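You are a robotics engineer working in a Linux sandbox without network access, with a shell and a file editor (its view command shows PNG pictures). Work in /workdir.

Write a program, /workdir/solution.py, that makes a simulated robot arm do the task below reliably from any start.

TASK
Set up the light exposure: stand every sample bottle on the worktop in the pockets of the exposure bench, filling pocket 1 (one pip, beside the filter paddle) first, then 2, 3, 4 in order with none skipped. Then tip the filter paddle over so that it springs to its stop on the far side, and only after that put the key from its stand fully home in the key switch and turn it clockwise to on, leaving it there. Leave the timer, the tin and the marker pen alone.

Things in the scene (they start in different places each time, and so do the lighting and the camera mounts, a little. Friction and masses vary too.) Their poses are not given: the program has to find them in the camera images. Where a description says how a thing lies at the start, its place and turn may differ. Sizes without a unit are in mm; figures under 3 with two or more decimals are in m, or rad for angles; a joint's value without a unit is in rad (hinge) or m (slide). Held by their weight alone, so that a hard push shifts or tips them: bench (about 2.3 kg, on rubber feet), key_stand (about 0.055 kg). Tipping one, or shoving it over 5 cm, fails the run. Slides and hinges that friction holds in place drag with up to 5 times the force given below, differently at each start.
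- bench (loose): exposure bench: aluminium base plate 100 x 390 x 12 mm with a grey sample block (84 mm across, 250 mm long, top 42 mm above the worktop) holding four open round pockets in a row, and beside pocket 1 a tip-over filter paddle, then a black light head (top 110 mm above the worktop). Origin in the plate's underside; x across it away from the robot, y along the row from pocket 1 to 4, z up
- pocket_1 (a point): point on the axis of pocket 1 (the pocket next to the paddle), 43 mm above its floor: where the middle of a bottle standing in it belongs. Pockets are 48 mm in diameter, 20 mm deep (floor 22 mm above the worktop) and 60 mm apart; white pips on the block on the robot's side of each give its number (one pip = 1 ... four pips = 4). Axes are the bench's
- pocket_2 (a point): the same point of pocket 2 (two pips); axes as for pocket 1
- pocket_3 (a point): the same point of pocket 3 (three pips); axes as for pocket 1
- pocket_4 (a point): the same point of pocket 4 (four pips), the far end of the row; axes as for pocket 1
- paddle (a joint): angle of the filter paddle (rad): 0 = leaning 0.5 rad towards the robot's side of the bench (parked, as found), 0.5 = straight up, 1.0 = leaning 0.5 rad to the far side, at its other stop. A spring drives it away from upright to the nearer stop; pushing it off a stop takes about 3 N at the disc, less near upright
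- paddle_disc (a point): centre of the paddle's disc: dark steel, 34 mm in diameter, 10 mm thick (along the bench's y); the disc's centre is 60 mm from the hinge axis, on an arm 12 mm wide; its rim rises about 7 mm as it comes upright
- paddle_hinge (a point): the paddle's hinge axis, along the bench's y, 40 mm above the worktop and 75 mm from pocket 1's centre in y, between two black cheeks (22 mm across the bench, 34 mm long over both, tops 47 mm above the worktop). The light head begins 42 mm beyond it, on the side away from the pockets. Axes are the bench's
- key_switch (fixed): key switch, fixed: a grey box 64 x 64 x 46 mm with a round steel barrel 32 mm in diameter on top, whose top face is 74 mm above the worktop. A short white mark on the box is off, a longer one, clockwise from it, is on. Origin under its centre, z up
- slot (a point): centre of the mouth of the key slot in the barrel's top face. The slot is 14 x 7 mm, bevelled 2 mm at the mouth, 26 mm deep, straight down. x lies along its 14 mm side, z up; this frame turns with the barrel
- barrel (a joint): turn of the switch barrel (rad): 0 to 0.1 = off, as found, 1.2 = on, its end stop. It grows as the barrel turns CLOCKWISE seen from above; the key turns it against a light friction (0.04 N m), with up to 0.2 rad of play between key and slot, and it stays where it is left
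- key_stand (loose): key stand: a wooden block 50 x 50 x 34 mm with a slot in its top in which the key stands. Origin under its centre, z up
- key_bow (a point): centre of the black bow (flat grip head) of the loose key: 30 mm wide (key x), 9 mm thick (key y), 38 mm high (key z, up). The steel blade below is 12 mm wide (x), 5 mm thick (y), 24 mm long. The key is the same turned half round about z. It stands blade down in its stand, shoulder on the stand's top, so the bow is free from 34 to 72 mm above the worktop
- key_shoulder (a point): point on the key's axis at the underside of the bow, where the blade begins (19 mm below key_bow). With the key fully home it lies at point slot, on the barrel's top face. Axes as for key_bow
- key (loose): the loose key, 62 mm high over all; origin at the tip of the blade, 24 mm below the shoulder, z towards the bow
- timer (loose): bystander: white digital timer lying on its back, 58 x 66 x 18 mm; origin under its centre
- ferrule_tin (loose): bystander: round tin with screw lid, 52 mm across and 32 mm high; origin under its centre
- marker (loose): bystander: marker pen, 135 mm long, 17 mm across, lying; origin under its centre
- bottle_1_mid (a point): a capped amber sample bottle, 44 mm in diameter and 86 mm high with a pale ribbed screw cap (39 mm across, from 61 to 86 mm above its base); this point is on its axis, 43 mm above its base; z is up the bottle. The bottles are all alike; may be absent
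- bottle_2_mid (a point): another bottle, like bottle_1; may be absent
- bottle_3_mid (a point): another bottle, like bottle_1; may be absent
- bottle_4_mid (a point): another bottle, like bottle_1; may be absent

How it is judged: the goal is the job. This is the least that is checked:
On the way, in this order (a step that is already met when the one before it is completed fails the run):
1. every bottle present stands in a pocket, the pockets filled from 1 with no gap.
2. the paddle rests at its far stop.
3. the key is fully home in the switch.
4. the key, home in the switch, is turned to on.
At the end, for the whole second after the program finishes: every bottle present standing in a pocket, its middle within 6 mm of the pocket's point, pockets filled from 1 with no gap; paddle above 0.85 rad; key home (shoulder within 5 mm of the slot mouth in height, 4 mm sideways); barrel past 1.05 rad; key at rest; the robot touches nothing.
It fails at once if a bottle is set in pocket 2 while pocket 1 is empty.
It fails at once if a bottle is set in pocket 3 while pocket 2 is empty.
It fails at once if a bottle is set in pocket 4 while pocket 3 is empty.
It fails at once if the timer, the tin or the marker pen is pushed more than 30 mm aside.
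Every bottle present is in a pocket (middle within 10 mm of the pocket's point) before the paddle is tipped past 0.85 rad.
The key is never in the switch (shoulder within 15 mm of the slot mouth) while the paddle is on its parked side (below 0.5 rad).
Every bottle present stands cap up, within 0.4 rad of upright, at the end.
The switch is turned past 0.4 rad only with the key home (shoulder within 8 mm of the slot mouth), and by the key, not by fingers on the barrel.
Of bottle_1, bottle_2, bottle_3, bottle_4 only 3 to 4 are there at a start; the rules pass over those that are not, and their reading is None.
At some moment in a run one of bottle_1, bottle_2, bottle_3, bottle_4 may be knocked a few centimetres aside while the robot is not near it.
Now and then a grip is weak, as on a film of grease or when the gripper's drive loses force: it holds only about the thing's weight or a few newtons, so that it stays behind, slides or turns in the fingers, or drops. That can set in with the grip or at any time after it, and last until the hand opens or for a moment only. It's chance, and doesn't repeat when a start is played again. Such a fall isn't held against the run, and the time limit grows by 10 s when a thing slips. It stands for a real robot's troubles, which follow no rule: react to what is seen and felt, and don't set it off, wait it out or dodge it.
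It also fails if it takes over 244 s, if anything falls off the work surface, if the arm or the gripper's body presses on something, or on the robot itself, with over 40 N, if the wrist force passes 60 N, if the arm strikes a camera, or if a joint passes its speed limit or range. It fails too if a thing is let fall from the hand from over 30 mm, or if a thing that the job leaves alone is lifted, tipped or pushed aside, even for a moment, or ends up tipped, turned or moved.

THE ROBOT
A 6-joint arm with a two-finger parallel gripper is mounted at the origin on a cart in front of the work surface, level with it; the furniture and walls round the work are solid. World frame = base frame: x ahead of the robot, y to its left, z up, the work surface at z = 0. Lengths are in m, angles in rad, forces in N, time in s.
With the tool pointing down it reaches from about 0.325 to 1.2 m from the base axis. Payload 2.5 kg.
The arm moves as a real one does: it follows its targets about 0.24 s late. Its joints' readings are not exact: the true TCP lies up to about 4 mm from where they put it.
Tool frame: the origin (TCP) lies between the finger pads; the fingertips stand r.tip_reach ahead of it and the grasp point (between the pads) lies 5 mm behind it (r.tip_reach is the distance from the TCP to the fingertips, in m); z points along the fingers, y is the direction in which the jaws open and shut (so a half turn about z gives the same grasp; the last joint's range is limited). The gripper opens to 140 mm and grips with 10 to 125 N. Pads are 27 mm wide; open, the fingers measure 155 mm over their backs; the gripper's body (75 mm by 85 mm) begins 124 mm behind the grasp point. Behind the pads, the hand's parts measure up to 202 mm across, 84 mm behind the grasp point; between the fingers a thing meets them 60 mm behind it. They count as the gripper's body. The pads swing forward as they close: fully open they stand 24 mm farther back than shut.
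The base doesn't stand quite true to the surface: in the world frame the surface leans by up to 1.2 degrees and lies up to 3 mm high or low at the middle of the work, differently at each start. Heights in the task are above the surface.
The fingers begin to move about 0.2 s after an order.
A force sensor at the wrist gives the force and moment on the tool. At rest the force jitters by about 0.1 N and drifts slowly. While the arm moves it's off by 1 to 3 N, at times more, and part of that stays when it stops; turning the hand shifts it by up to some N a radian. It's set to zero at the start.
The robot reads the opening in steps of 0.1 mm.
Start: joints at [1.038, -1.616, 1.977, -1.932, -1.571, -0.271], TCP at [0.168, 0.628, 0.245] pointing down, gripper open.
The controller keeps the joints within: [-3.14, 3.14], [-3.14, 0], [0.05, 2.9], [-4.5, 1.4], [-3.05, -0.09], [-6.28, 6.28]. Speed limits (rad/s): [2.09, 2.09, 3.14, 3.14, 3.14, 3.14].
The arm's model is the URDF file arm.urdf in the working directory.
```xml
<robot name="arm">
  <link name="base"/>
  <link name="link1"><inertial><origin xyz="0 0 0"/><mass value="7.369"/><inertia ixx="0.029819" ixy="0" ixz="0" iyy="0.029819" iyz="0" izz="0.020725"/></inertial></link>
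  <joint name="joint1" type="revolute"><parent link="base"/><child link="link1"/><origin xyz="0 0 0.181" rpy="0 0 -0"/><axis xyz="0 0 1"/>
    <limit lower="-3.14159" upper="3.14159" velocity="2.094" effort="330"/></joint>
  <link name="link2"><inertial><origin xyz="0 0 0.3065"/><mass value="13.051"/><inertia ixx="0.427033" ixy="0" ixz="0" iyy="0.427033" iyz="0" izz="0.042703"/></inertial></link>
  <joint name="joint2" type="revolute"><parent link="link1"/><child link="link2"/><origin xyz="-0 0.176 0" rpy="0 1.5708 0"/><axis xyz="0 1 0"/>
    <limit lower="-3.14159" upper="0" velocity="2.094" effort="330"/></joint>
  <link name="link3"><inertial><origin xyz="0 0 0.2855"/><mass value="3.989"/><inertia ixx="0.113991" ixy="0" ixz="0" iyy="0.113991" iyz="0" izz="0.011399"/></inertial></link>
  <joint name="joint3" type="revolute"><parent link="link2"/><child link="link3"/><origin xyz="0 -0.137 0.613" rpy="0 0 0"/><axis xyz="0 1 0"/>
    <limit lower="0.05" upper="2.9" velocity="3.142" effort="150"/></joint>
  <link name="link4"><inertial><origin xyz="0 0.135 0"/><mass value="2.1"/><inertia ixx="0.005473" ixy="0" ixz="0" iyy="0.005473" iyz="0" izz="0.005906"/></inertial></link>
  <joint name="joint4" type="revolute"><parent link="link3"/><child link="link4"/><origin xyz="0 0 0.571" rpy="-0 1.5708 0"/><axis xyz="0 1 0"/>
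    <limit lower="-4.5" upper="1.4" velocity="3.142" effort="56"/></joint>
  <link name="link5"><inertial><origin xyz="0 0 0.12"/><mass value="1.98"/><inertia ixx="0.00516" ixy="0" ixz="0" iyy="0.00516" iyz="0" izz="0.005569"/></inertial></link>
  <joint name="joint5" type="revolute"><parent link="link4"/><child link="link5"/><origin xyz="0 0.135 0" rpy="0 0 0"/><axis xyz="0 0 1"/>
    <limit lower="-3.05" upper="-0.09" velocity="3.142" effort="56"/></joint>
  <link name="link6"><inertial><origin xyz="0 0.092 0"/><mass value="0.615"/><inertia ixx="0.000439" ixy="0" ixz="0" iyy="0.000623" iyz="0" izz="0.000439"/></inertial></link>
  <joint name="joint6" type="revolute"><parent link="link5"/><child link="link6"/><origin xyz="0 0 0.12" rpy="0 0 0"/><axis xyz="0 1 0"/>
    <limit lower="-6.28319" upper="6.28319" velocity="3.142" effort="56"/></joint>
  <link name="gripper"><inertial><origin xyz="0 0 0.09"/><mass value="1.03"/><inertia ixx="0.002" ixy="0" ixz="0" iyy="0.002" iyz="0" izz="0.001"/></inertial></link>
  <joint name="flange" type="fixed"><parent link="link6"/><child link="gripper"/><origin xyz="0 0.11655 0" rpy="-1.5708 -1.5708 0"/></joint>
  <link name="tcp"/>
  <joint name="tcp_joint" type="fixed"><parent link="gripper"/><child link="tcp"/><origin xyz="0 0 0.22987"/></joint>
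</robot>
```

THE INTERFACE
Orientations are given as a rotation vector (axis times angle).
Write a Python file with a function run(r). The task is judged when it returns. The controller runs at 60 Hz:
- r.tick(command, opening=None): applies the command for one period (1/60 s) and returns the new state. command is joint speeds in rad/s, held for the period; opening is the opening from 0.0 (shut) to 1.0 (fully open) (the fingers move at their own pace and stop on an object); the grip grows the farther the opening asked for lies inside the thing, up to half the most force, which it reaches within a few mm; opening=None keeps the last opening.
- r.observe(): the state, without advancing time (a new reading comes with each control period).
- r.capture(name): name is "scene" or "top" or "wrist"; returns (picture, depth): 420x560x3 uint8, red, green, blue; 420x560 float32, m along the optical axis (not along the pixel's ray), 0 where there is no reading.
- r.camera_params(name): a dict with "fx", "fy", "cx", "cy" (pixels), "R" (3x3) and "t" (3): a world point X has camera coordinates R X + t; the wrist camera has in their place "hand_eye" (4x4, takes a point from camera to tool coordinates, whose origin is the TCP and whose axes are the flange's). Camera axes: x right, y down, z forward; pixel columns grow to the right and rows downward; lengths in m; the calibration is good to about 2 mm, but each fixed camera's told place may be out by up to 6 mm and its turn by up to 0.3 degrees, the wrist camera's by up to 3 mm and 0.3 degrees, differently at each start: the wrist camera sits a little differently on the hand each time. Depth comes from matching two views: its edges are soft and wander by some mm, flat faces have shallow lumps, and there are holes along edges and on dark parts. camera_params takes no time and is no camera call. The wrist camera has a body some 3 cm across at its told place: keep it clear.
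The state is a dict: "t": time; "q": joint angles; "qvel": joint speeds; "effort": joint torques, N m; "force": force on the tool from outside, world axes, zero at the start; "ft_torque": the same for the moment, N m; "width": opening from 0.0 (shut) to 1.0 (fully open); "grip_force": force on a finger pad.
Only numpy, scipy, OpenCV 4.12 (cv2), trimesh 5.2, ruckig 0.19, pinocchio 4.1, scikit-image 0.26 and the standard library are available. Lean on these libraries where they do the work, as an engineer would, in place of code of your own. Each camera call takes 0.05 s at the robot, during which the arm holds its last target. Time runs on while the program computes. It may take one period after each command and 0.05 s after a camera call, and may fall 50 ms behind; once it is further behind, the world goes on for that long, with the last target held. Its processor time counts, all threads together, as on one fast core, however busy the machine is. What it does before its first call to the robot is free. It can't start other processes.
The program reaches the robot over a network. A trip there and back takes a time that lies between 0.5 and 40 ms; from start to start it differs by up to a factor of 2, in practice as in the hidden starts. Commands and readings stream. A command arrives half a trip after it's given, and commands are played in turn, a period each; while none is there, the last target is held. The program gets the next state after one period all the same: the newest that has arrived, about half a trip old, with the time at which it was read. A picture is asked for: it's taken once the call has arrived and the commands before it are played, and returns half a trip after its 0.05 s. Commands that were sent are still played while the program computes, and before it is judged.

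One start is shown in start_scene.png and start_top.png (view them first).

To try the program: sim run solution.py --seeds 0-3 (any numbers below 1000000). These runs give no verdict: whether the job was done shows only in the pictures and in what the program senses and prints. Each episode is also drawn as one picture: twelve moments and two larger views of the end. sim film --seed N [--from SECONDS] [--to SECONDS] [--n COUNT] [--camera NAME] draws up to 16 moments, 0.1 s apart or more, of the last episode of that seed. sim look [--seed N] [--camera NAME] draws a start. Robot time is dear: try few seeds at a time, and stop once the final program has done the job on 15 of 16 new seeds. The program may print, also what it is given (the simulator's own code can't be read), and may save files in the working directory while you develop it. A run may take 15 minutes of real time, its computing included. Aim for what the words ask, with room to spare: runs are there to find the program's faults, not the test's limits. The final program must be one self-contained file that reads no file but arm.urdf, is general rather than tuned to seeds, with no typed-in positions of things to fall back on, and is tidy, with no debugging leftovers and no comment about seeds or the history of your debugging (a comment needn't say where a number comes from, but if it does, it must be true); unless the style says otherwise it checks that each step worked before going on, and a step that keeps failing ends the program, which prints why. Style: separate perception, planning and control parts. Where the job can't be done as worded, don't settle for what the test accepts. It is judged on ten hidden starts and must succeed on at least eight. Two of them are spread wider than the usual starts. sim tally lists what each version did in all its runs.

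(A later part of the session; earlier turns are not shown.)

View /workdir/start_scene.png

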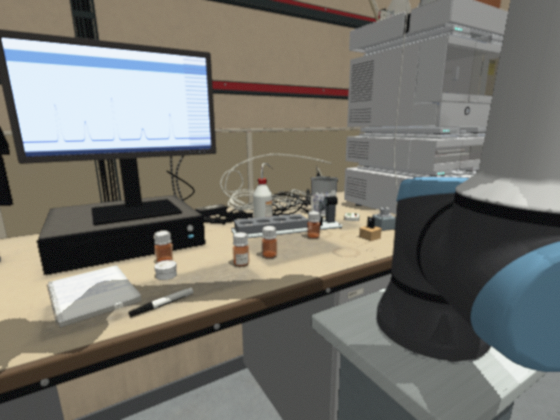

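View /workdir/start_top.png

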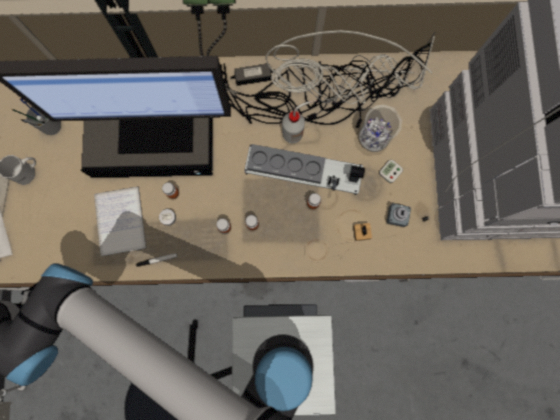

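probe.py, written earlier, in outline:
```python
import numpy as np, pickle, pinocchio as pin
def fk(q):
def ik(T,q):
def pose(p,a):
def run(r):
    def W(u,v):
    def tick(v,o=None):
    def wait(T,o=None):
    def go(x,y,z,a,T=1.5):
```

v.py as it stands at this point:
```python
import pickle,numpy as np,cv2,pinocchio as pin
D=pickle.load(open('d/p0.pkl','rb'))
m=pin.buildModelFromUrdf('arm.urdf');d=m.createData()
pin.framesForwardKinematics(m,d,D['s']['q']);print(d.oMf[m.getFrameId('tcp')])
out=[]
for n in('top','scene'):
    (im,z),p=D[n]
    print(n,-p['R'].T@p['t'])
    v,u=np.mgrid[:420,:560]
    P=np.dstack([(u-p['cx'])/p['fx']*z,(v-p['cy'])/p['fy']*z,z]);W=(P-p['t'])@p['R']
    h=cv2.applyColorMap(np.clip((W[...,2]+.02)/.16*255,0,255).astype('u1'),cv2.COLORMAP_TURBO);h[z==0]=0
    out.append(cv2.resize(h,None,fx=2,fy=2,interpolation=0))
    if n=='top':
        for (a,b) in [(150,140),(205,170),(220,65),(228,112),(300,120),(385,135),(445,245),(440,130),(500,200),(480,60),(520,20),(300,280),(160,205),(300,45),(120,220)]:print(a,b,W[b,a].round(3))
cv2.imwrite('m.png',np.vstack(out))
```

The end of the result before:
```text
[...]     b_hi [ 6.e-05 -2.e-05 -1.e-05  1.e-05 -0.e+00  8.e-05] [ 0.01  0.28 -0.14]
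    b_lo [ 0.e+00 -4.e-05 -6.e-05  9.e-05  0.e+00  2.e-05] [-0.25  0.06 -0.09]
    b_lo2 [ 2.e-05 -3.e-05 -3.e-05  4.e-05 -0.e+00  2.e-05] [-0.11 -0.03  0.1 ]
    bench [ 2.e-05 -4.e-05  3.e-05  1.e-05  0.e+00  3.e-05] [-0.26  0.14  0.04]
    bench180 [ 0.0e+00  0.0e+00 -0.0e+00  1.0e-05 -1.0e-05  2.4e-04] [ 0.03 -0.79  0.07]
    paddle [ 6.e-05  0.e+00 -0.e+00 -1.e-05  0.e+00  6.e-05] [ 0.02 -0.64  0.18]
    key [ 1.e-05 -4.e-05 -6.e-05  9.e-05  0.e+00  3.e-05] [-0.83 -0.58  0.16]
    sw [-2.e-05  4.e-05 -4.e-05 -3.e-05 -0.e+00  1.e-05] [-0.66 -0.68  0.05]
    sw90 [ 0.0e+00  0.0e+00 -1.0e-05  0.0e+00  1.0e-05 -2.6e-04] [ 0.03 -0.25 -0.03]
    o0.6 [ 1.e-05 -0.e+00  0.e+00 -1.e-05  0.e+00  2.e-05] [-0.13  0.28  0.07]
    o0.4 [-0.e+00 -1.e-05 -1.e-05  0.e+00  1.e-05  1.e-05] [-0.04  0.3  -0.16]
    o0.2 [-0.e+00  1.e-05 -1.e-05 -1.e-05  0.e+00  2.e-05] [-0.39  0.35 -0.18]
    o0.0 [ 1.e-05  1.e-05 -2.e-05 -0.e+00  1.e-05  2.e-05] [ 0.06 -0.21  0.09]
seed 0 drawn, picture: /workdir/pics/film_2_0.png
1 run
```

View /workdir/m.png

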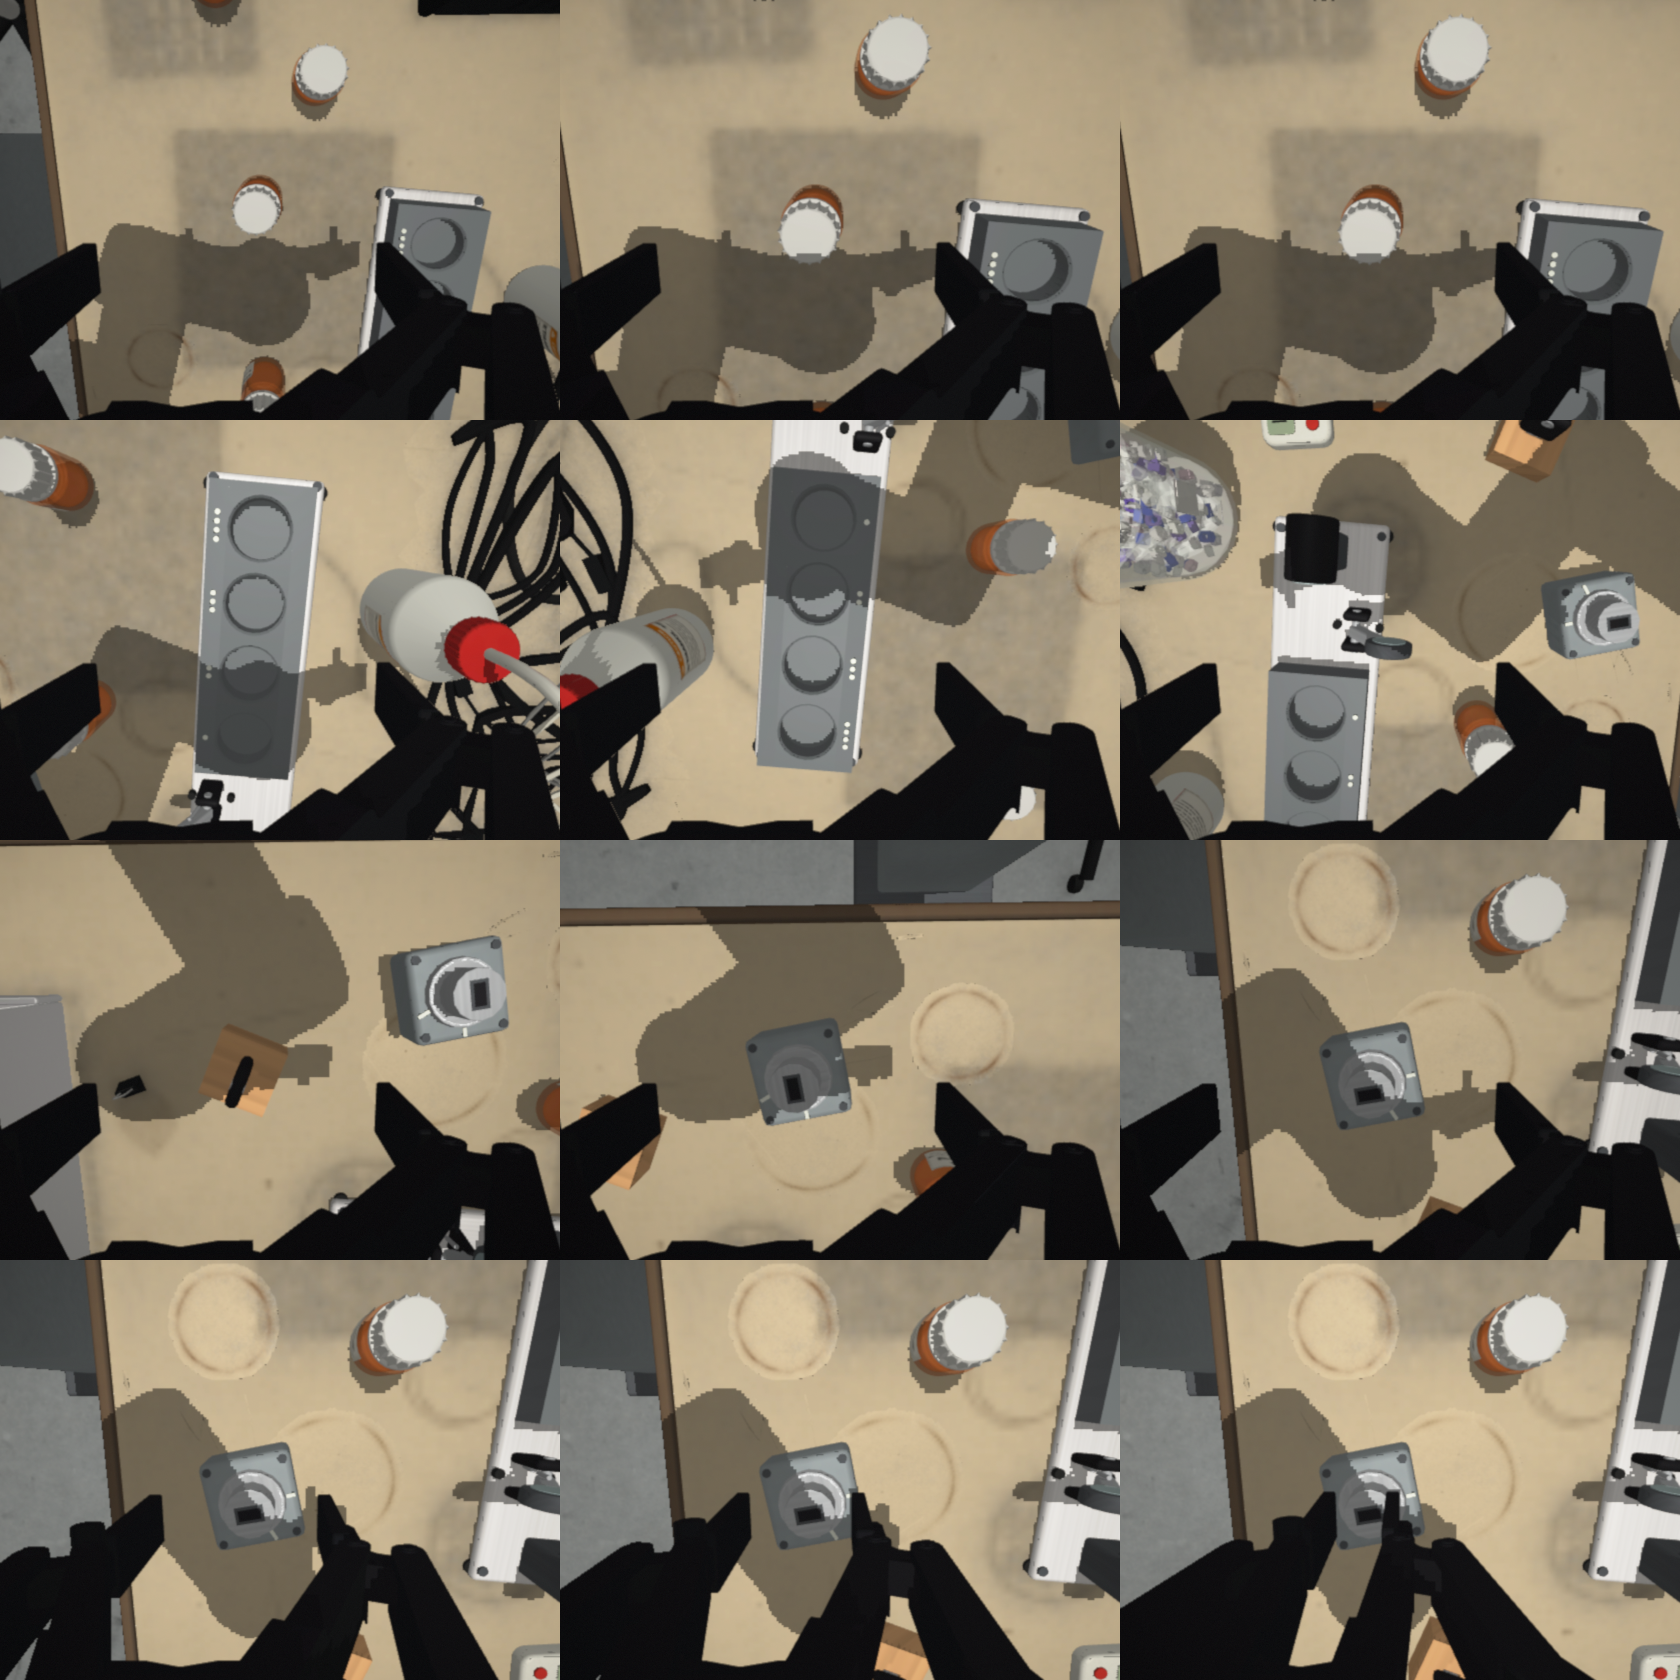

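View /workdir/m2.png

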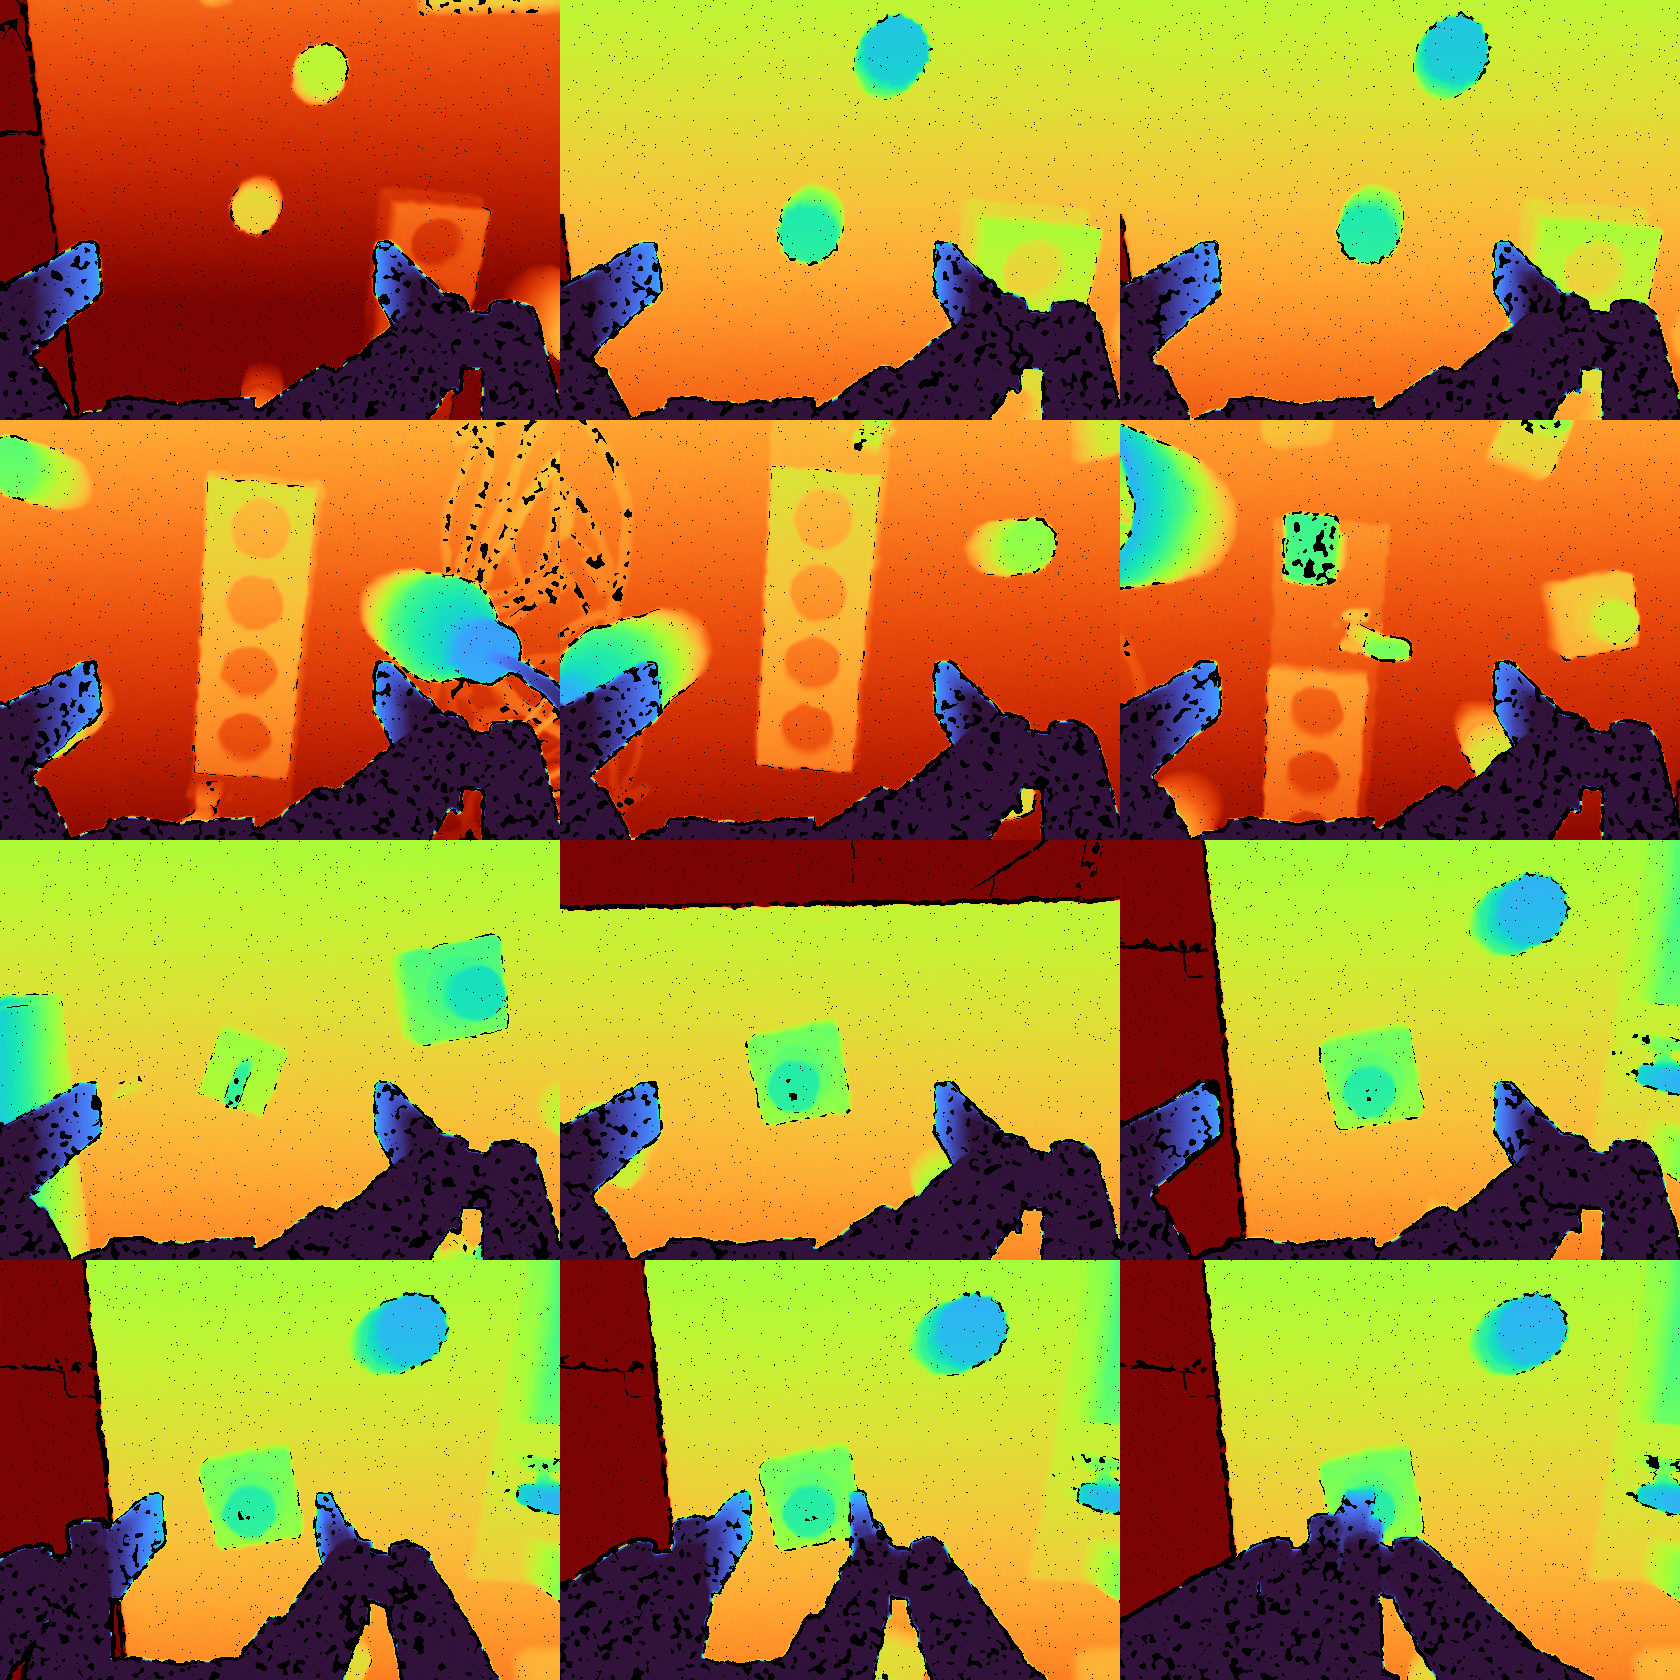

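```bash
cd /workdir; cat > v.py <<'E'
import pickle,numpy as np,cv2
from probe import fk
np.set_printoptions(precision=4,suppress=True,linewidth=170)
D=pickle.load(open('d/p1.pkl','rb'))
Q=np.array([l[0] for l in D['log']]);M=np.array([l[1]['q'] for l in D['log']]);t=np.array([l[1]['t'] for l in D['log']])
# FIR fit
N=40;n=190
best=[]
for dl in range(0,16):
  for tau in np.arange(0.5,14,.5):
    y=Q[0].copy();e=0
    for i in range(n):
        y+=(Q[max(i-dl,0)]-y)*(1-np.exp(-1/tau));e+=((y-M[i])**2).sum()
    best.append((np.sqrt(e/n),dl,tau))
print(sorted(best)[:4])
print((M-Q)[140:195:3,5], (M-Q)[140:195:3,0])
w=np.array([l[1]['width'] for l in D['log']]);print(w[-240:][::4])
Fo=np.array([l[1]['force'] for l in D['log']]);print(abs(Fo).max(0))
p=D['w'];v,u=np.mgrid[:420,:560]
outs=[]
for n,(im,z),s in D['shots'][:-1]:
    P=np.dstack([(u-p['cx'])/p['fx']*z,(v-p['cy'])/p['fy']*z,z]);Tl=P@p['hand_eye'][:3,:3].T+p['hand_eye'][:3,3]
    T=fk(s['q']);W=Tl@T[:3,:3].T+T[:3,3]
    m=(z>0)&(abs(W[...,2]-.005)<.012);A=np.c_[W[m][:,:2]-[.5,0],np.ones(m.sum())];b=W[m][:,2]
    k=np.ones(len(b),bool)
    for _ in range(5):
        c=np.linalg.lstsq(A[k],b[k],rcond=None)[0];r=b-A@c;k=abs(r)<2.5*r[k].std()
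    H=W[...,2]-((W[...,0]-.5)*c[0]+W[...,1]*c[1]+c[2])
    hs=[np.median(H[(z>0)&(abs(H-h)<.004)]) for h in(.022,.034,.042,.046,.074,.086)]
    print(n,c,r[k].std().round(5),np.array(hs),s['width'])
    if n in('b_hi','o0.6','o0.4','o0.2','o0.0'):
        g=(z>0)&(Tl[...,2]<.018);X=Tl[g]
        o=np.zeros((400,480,3),'u1');
        for a in range(0,480,20):o[:,a]=50
        for a in range(0,400,20):o[a]=50
        o[np.clip(((X[:,2]+.18)*2000).astype(int),0,399),np.clip((X[:,1]*2000+240).astype(int),0,479)]=255;outs.append(o)
        if n=='o0.0':
            o=np.zeros((400,480,3),'u1')
            for a in range(0,480,20):o[:,a]=50
            for a in range(0,400,20):o[a]=50
            o[np.clip(((X[:,2]+.18)*2000).astype(int),0,399),np.clip((X[:,0]*2000+240).astype(int),0,479)]=255;outs.append(o)
cv2.imwrite('m.png',np.vstack([np.hstack(outs[:3]),np.hstack(outs[3:])]))
S={s[0]:s for s in D['shots']}
cr=[S['key'][1][0][170:300,180:310],S['sw'][1][0][170:300,170:300],S['sw90'][1][0][170:300,190:320],S['bench'][1][0][50:180,195:325],S['b_lo'][1][0][160:290,190:320],S['paddle'][1][0][150:280,180:310]]
cr=[cv2.resize(c[...,::-1],None,fx=4,fy=4,interpolation=cv2.INTER_CUBIC) for c in cr]
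cv2.imwrite('m2.png',np.vstack([np.hstack(cr[:3]),np.hstack(cr[3:])]))
E
python v.py 2>&1 | grep -v -i -e warn -e return -e 'ret ='
```

View /workdir/m.png

View /workdir/m2.png

```text
[(np.float64(0.0008038403124013211), 6, np.float64(9.0)), (np.float64(0.0033231623866154985), 5, np.float64(10.0)), (np.float64(0.003423438536896015), 7, np.float64(8.0)), (np.float64(0.006225589198392798), 8, np.float64(7.0))]
[0.0536 0.0415 0.0311 0.0225 0.016  0.0113 0.0078 0.0054 0.0037 0.0026 0.0018 0.0012 0.0008 0.0006 0.0004 0.0003 0.0002 0.0001 0.0001] [0.0434 0.0335 0.0249 0.018  0.0128 0.0089 0.0062 0.0042 0.0029 0.002  0.0013 0.0009 0.0006 0.0004 0.0003 0.0002 0.0001 0.0001 0.    ]
[1.0003 1.0003 1.0003 0.9937 0.8854 0.7657 0.6469 0.6004 0.6004 0.6004 0.6004 0.6004 0.6004 0.6004 0.6004 0.6004 0.6004 0.6004 0.5938 0.4855 0.4028 0.3999 0.3999 0.3999
 0.3999 0.3999 0.3999 0.3999 0.3999 0.3999 0.3999 0.3999 0.3999 0.3933 0.285  0.2023 0.2004 0.2004 0.2004 0.2004 0.2004 0.2004 0.2004 0.2004 0.2004 0.2004 0.2004 0.2004
 0.1938 0.0846 0.0029 0.     0.     0.     0.     0.     0.     0.     0.     0.    ]
[1.9227 2.3083 1.6867]
b_hi [-0.0017  0.0101  0.0064] 0.00079 [0.0224 0.0342 0.0419 0.043  0.0743 0.0851] 1.0003499999999999
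b_lo [-0.0018  0.0104  0.006 ] 0.00071 [0.0224 0.0341 0.042  0.0427 0.0743 0.0851] 1.0003499999999999
b_lo2 [-0.0018  0.0102  0.006 ] 0.00071 [0.0224 0.034  0.042  0.0427 0.0742 0.0851] 1.0003499999999999
bench [-0.0011  0.0094  0.0066] 0.00079 [0.0222 0.0343 0.0419 0.0426 0.074  0.0851] 1.0003499999999999
bench180 [0.0073 0.0104 0.0055] 0.00078 [0.0223 0.0343 0.042  0.0427 0.0742 0.0851] 1.0003499999999999
paddle [0.0069 0.0099 0.0057] 0.00078 [0.0222 0.0339 0.0421 0.0434 0.0736 0.0854] 1.0003499999999999
key [0.0023 0.0041 0.0037] 0.00071 [0.0223 0.0338 0.0443 0.0457 0.0736 0.0857] 1.0003499999999999
sw [0.0033 0.0043 0.0048] 0.00074 [0.022  0.0338 0.0449 0.0457 0.0737 0.0859] 1.0003499999999999
sw90 [-0.0022  0.0084  0.0052] 0.00074 [0.022  0.0341 0.0433 0.0457 0.0737 0.085 ] 1.0003499999999999
o0.6 [-0.0024  0.0085  0.0052] 0.00074 [0.0219 0.0339 0.0434 0.0456 0.0737 0.0851] 0.6003999999999999
o0.4 [-0.0026  0.0083  0.0051] 0.00074 [0.0219 0.0338 0.0431 0.0456 0.0736 0.0851] 0.39994999999999997
o0.2 [-0.0026  0.0085  0.0052] 0.00074 [0.0219 0.0339 0.0428 0.0456 0.0737 0.0851] 0.20045
o0.0 [-0.0025  0.0084  0.0052] 0.00074 [0.0218 0.0339 0.0432 0.0456 0.0738 0.0851] 0.0
```

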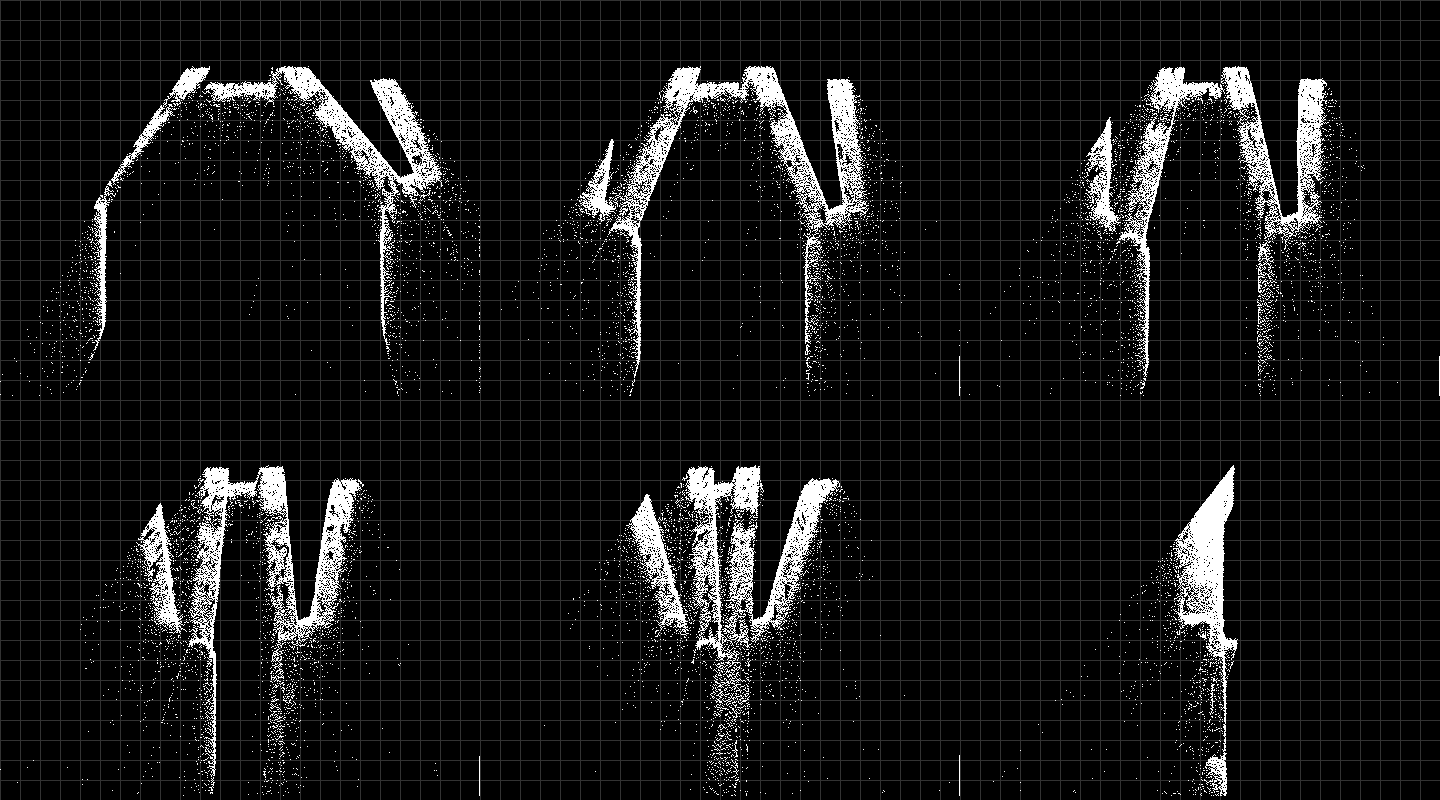

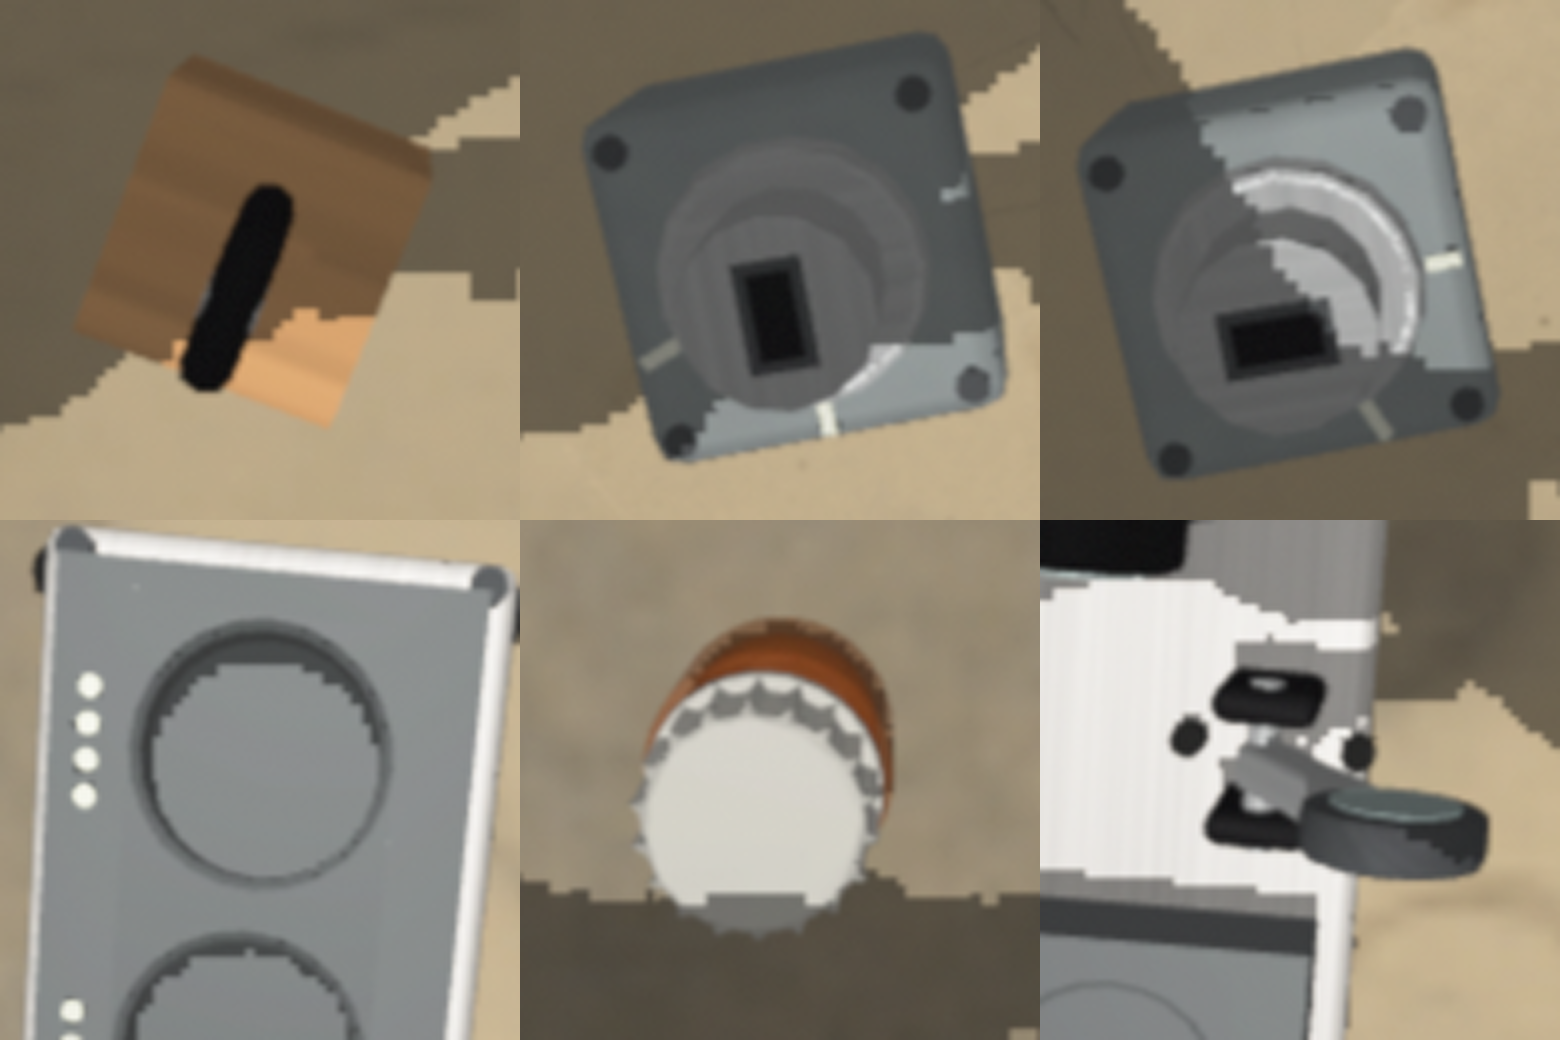

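```bash
cd /workdir; cat > probe2.py <<'E'
import pickle,time
def run(r):
    D=dict(top=[r.capture('top') for _ in range(3)],p=r.camera_params('top'),s=r.observe(),w=r.camera_params('wrist'))
    import glob
    pickle.dump(D,open('d/top_%d.pkl'%time.time_ns(),'wb'))
E
sim run probe2.py --seeds 1-12 | tail -3; ls d
cat > v.py <<'E'
import pickle,numpy as np,cv2
from probe import fk
np.set_printoptions(precision=4,suppress=True,linewidth=170)
D=pickle.load(open('d/p1.pkl','rb'))
z=np.array([t[1] for t in D['top']]);print('temporal',(z[0]-z[1])[230:260,250:330][(z[0]*z[1])[230:260,250:330]>0].std())
p=D['w'];v,u=np.mgrid[:420,:560]
S={s[0]:s for s in D['shots']};outs=[]
for n in('bench','bench180','paddle'):
    _,(im,z),s=S[n]
    T=fk(s['q'])@p['hand_eye']
    P=np.dstack([(u-p['cx'])/p['fx']*z,(v-p['cy'])/p['fy']*z,z]);W=P@T[:3,:3].T+T[:3,3]
    m=(z>0)&(abs(W[...,2]-.005)<.012);A=np.c_[W[m][:,:2],np.ones(m.sum())];b=W[m][:,2];k=np.ones(len(b),bool)
    for _ in range(5):
        c=np.linalg.lstsq(A[k],b[k],rcond=None)[0];r=b-A@c;k=abs(r)<2.5*r[k].std()
    H=W[...,2]-(W[...,0]*c[0]+W[...,1]*c[1]+c[2])
    gx,gy=np.mgrid[.57:.70:.00025,-.32:.09:.00025]
    X=np.dstack([gx,gy,gx*c[0]+gy*c[1]+c[2]+.042]);C=(X-T[:3,3])@T[:3,:3]
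    mu=(C[...,0]/C[...,2]*p['fx']+p['cx']).astype('f4');mv=(C[...,1]/C[...,2]*p['fy']+p['cy']).astype('f4')
    o=cv2.remap(im,mu,mv,cv2.INTER_CUBIC);h=cv2.remap(H.astype('f4'),mu,mv,0)
    g=np.log(o.mean(2).astype('f4')+5);th=cv2.morphologyEx(g,cv2.MORPH_TOPHAT,np.ones((29,29),'u1'))
    N,l,st,ce=cv2.connectedComponentsWithStats((th>.25).astype('u1'))
    print(n,[(ce[i][::-1]/4+[570,-320]).round(2).tolist()+[int(st[i,4])] for i in range(N) if 120<st[i,4]<400 and abs(st[i,2]-st[i,3])<4])
    o=o[...,::-1].copy();e=cv2.Canny(((h>.032)*255).astype('u1'),50,100);o[e>0]=(0,0,255);outs.append(o)
cv2.imwrite('m.png',np.vstack(outs))
E
python v.py
```

View /workdir/m.png

```text
seed 12: ran (1.47 s)
  peaks (forces smoothed over 0.04 s; joint_speed as a share of its limit): {'wrist_N': 0.03, 'joint_speed': 0.0}
12 run
p0.pkl
p1.pkl
top_1799215272126419878.pkl
top_1799215272298154555.pkl
top_1799215272321824760.pkl
top_1799215273076969866.pkl
top_1799215280367226603.pkl
top_1799215280579926655.pkl
top_1799215281148404111.pkl
top_1799215284501230464.pkl
top_1799215290128534520.pkl
top_1799215290742752860.pkl
top_1799215290856195933.pkl
top_1799215295105484332.pkl
temporal 0.0053132847
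bench [[589.63, -158.65, 348], [594.55, -102.5, 332], [599.57, -46.32, 294], [600.21, -39.37, 306], [600.64, -32.4, 295], [604.4, 9.91, 302], [605.01, 17.04, 292], [605.59, 23.81, 296], [606.18, 30.87, 297], [698.51, -210.36, 151]]
bench180 [[587.97, -155.34, 313], [592.86, -99.14, 320], [593.53, -92.52, 242], [597.83, -42.74, 339], [598.51, -35.8, 318], [598.91, -28.85, 326], [601.52, -92.46, 128], [602.71, 13.4, 314], [603.4, 20.56, 331], [604.07, 27.49, 349], [604.6, 34.5, 319]]
paddle [[585.35, -221.88, 260], [586.29, -155.18, 300], [591.19, -98.9, 306], [591.9, -91.94, 292]]
```

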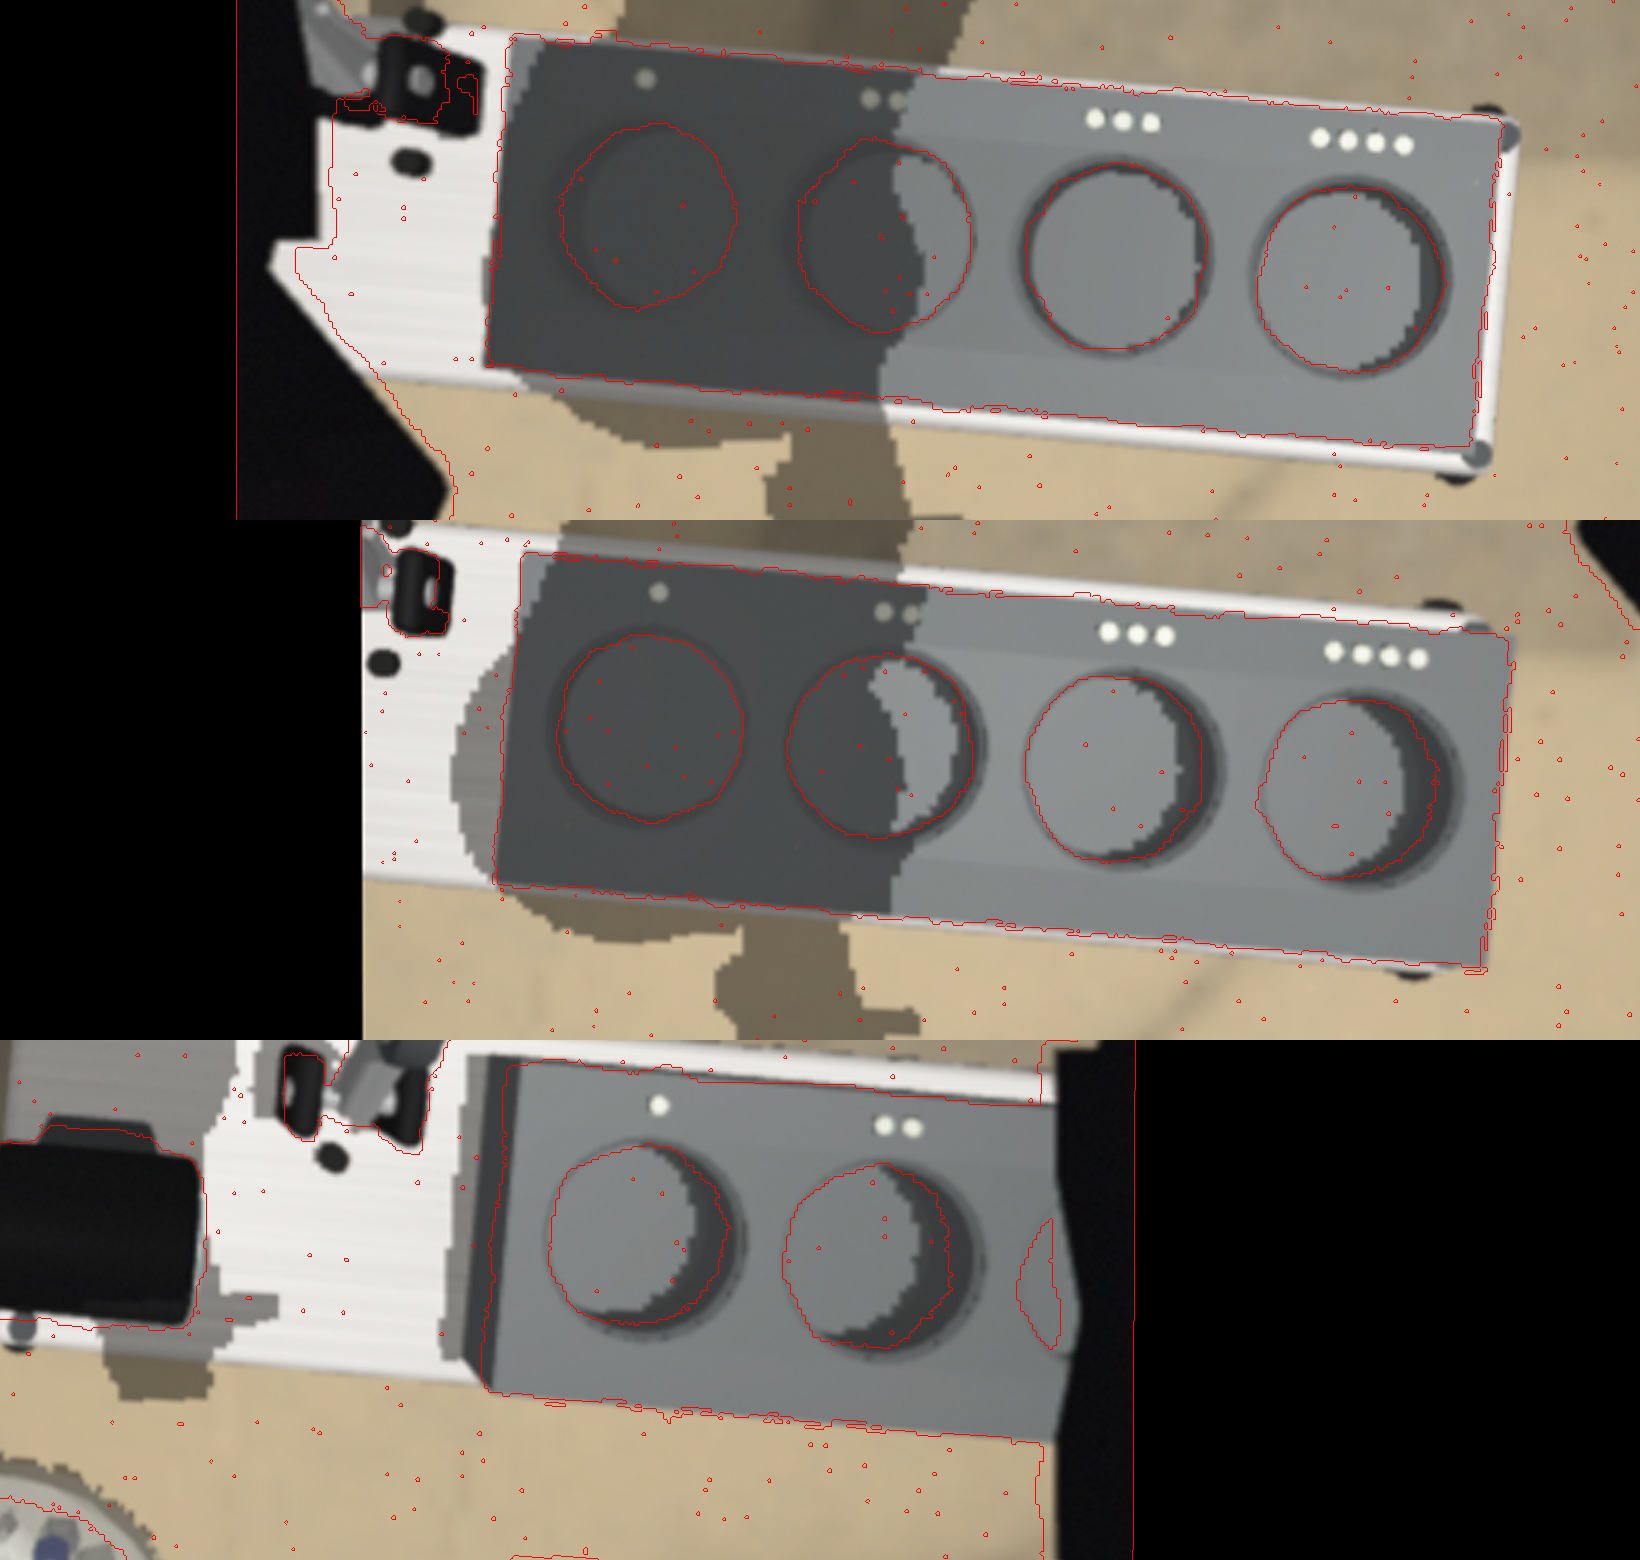

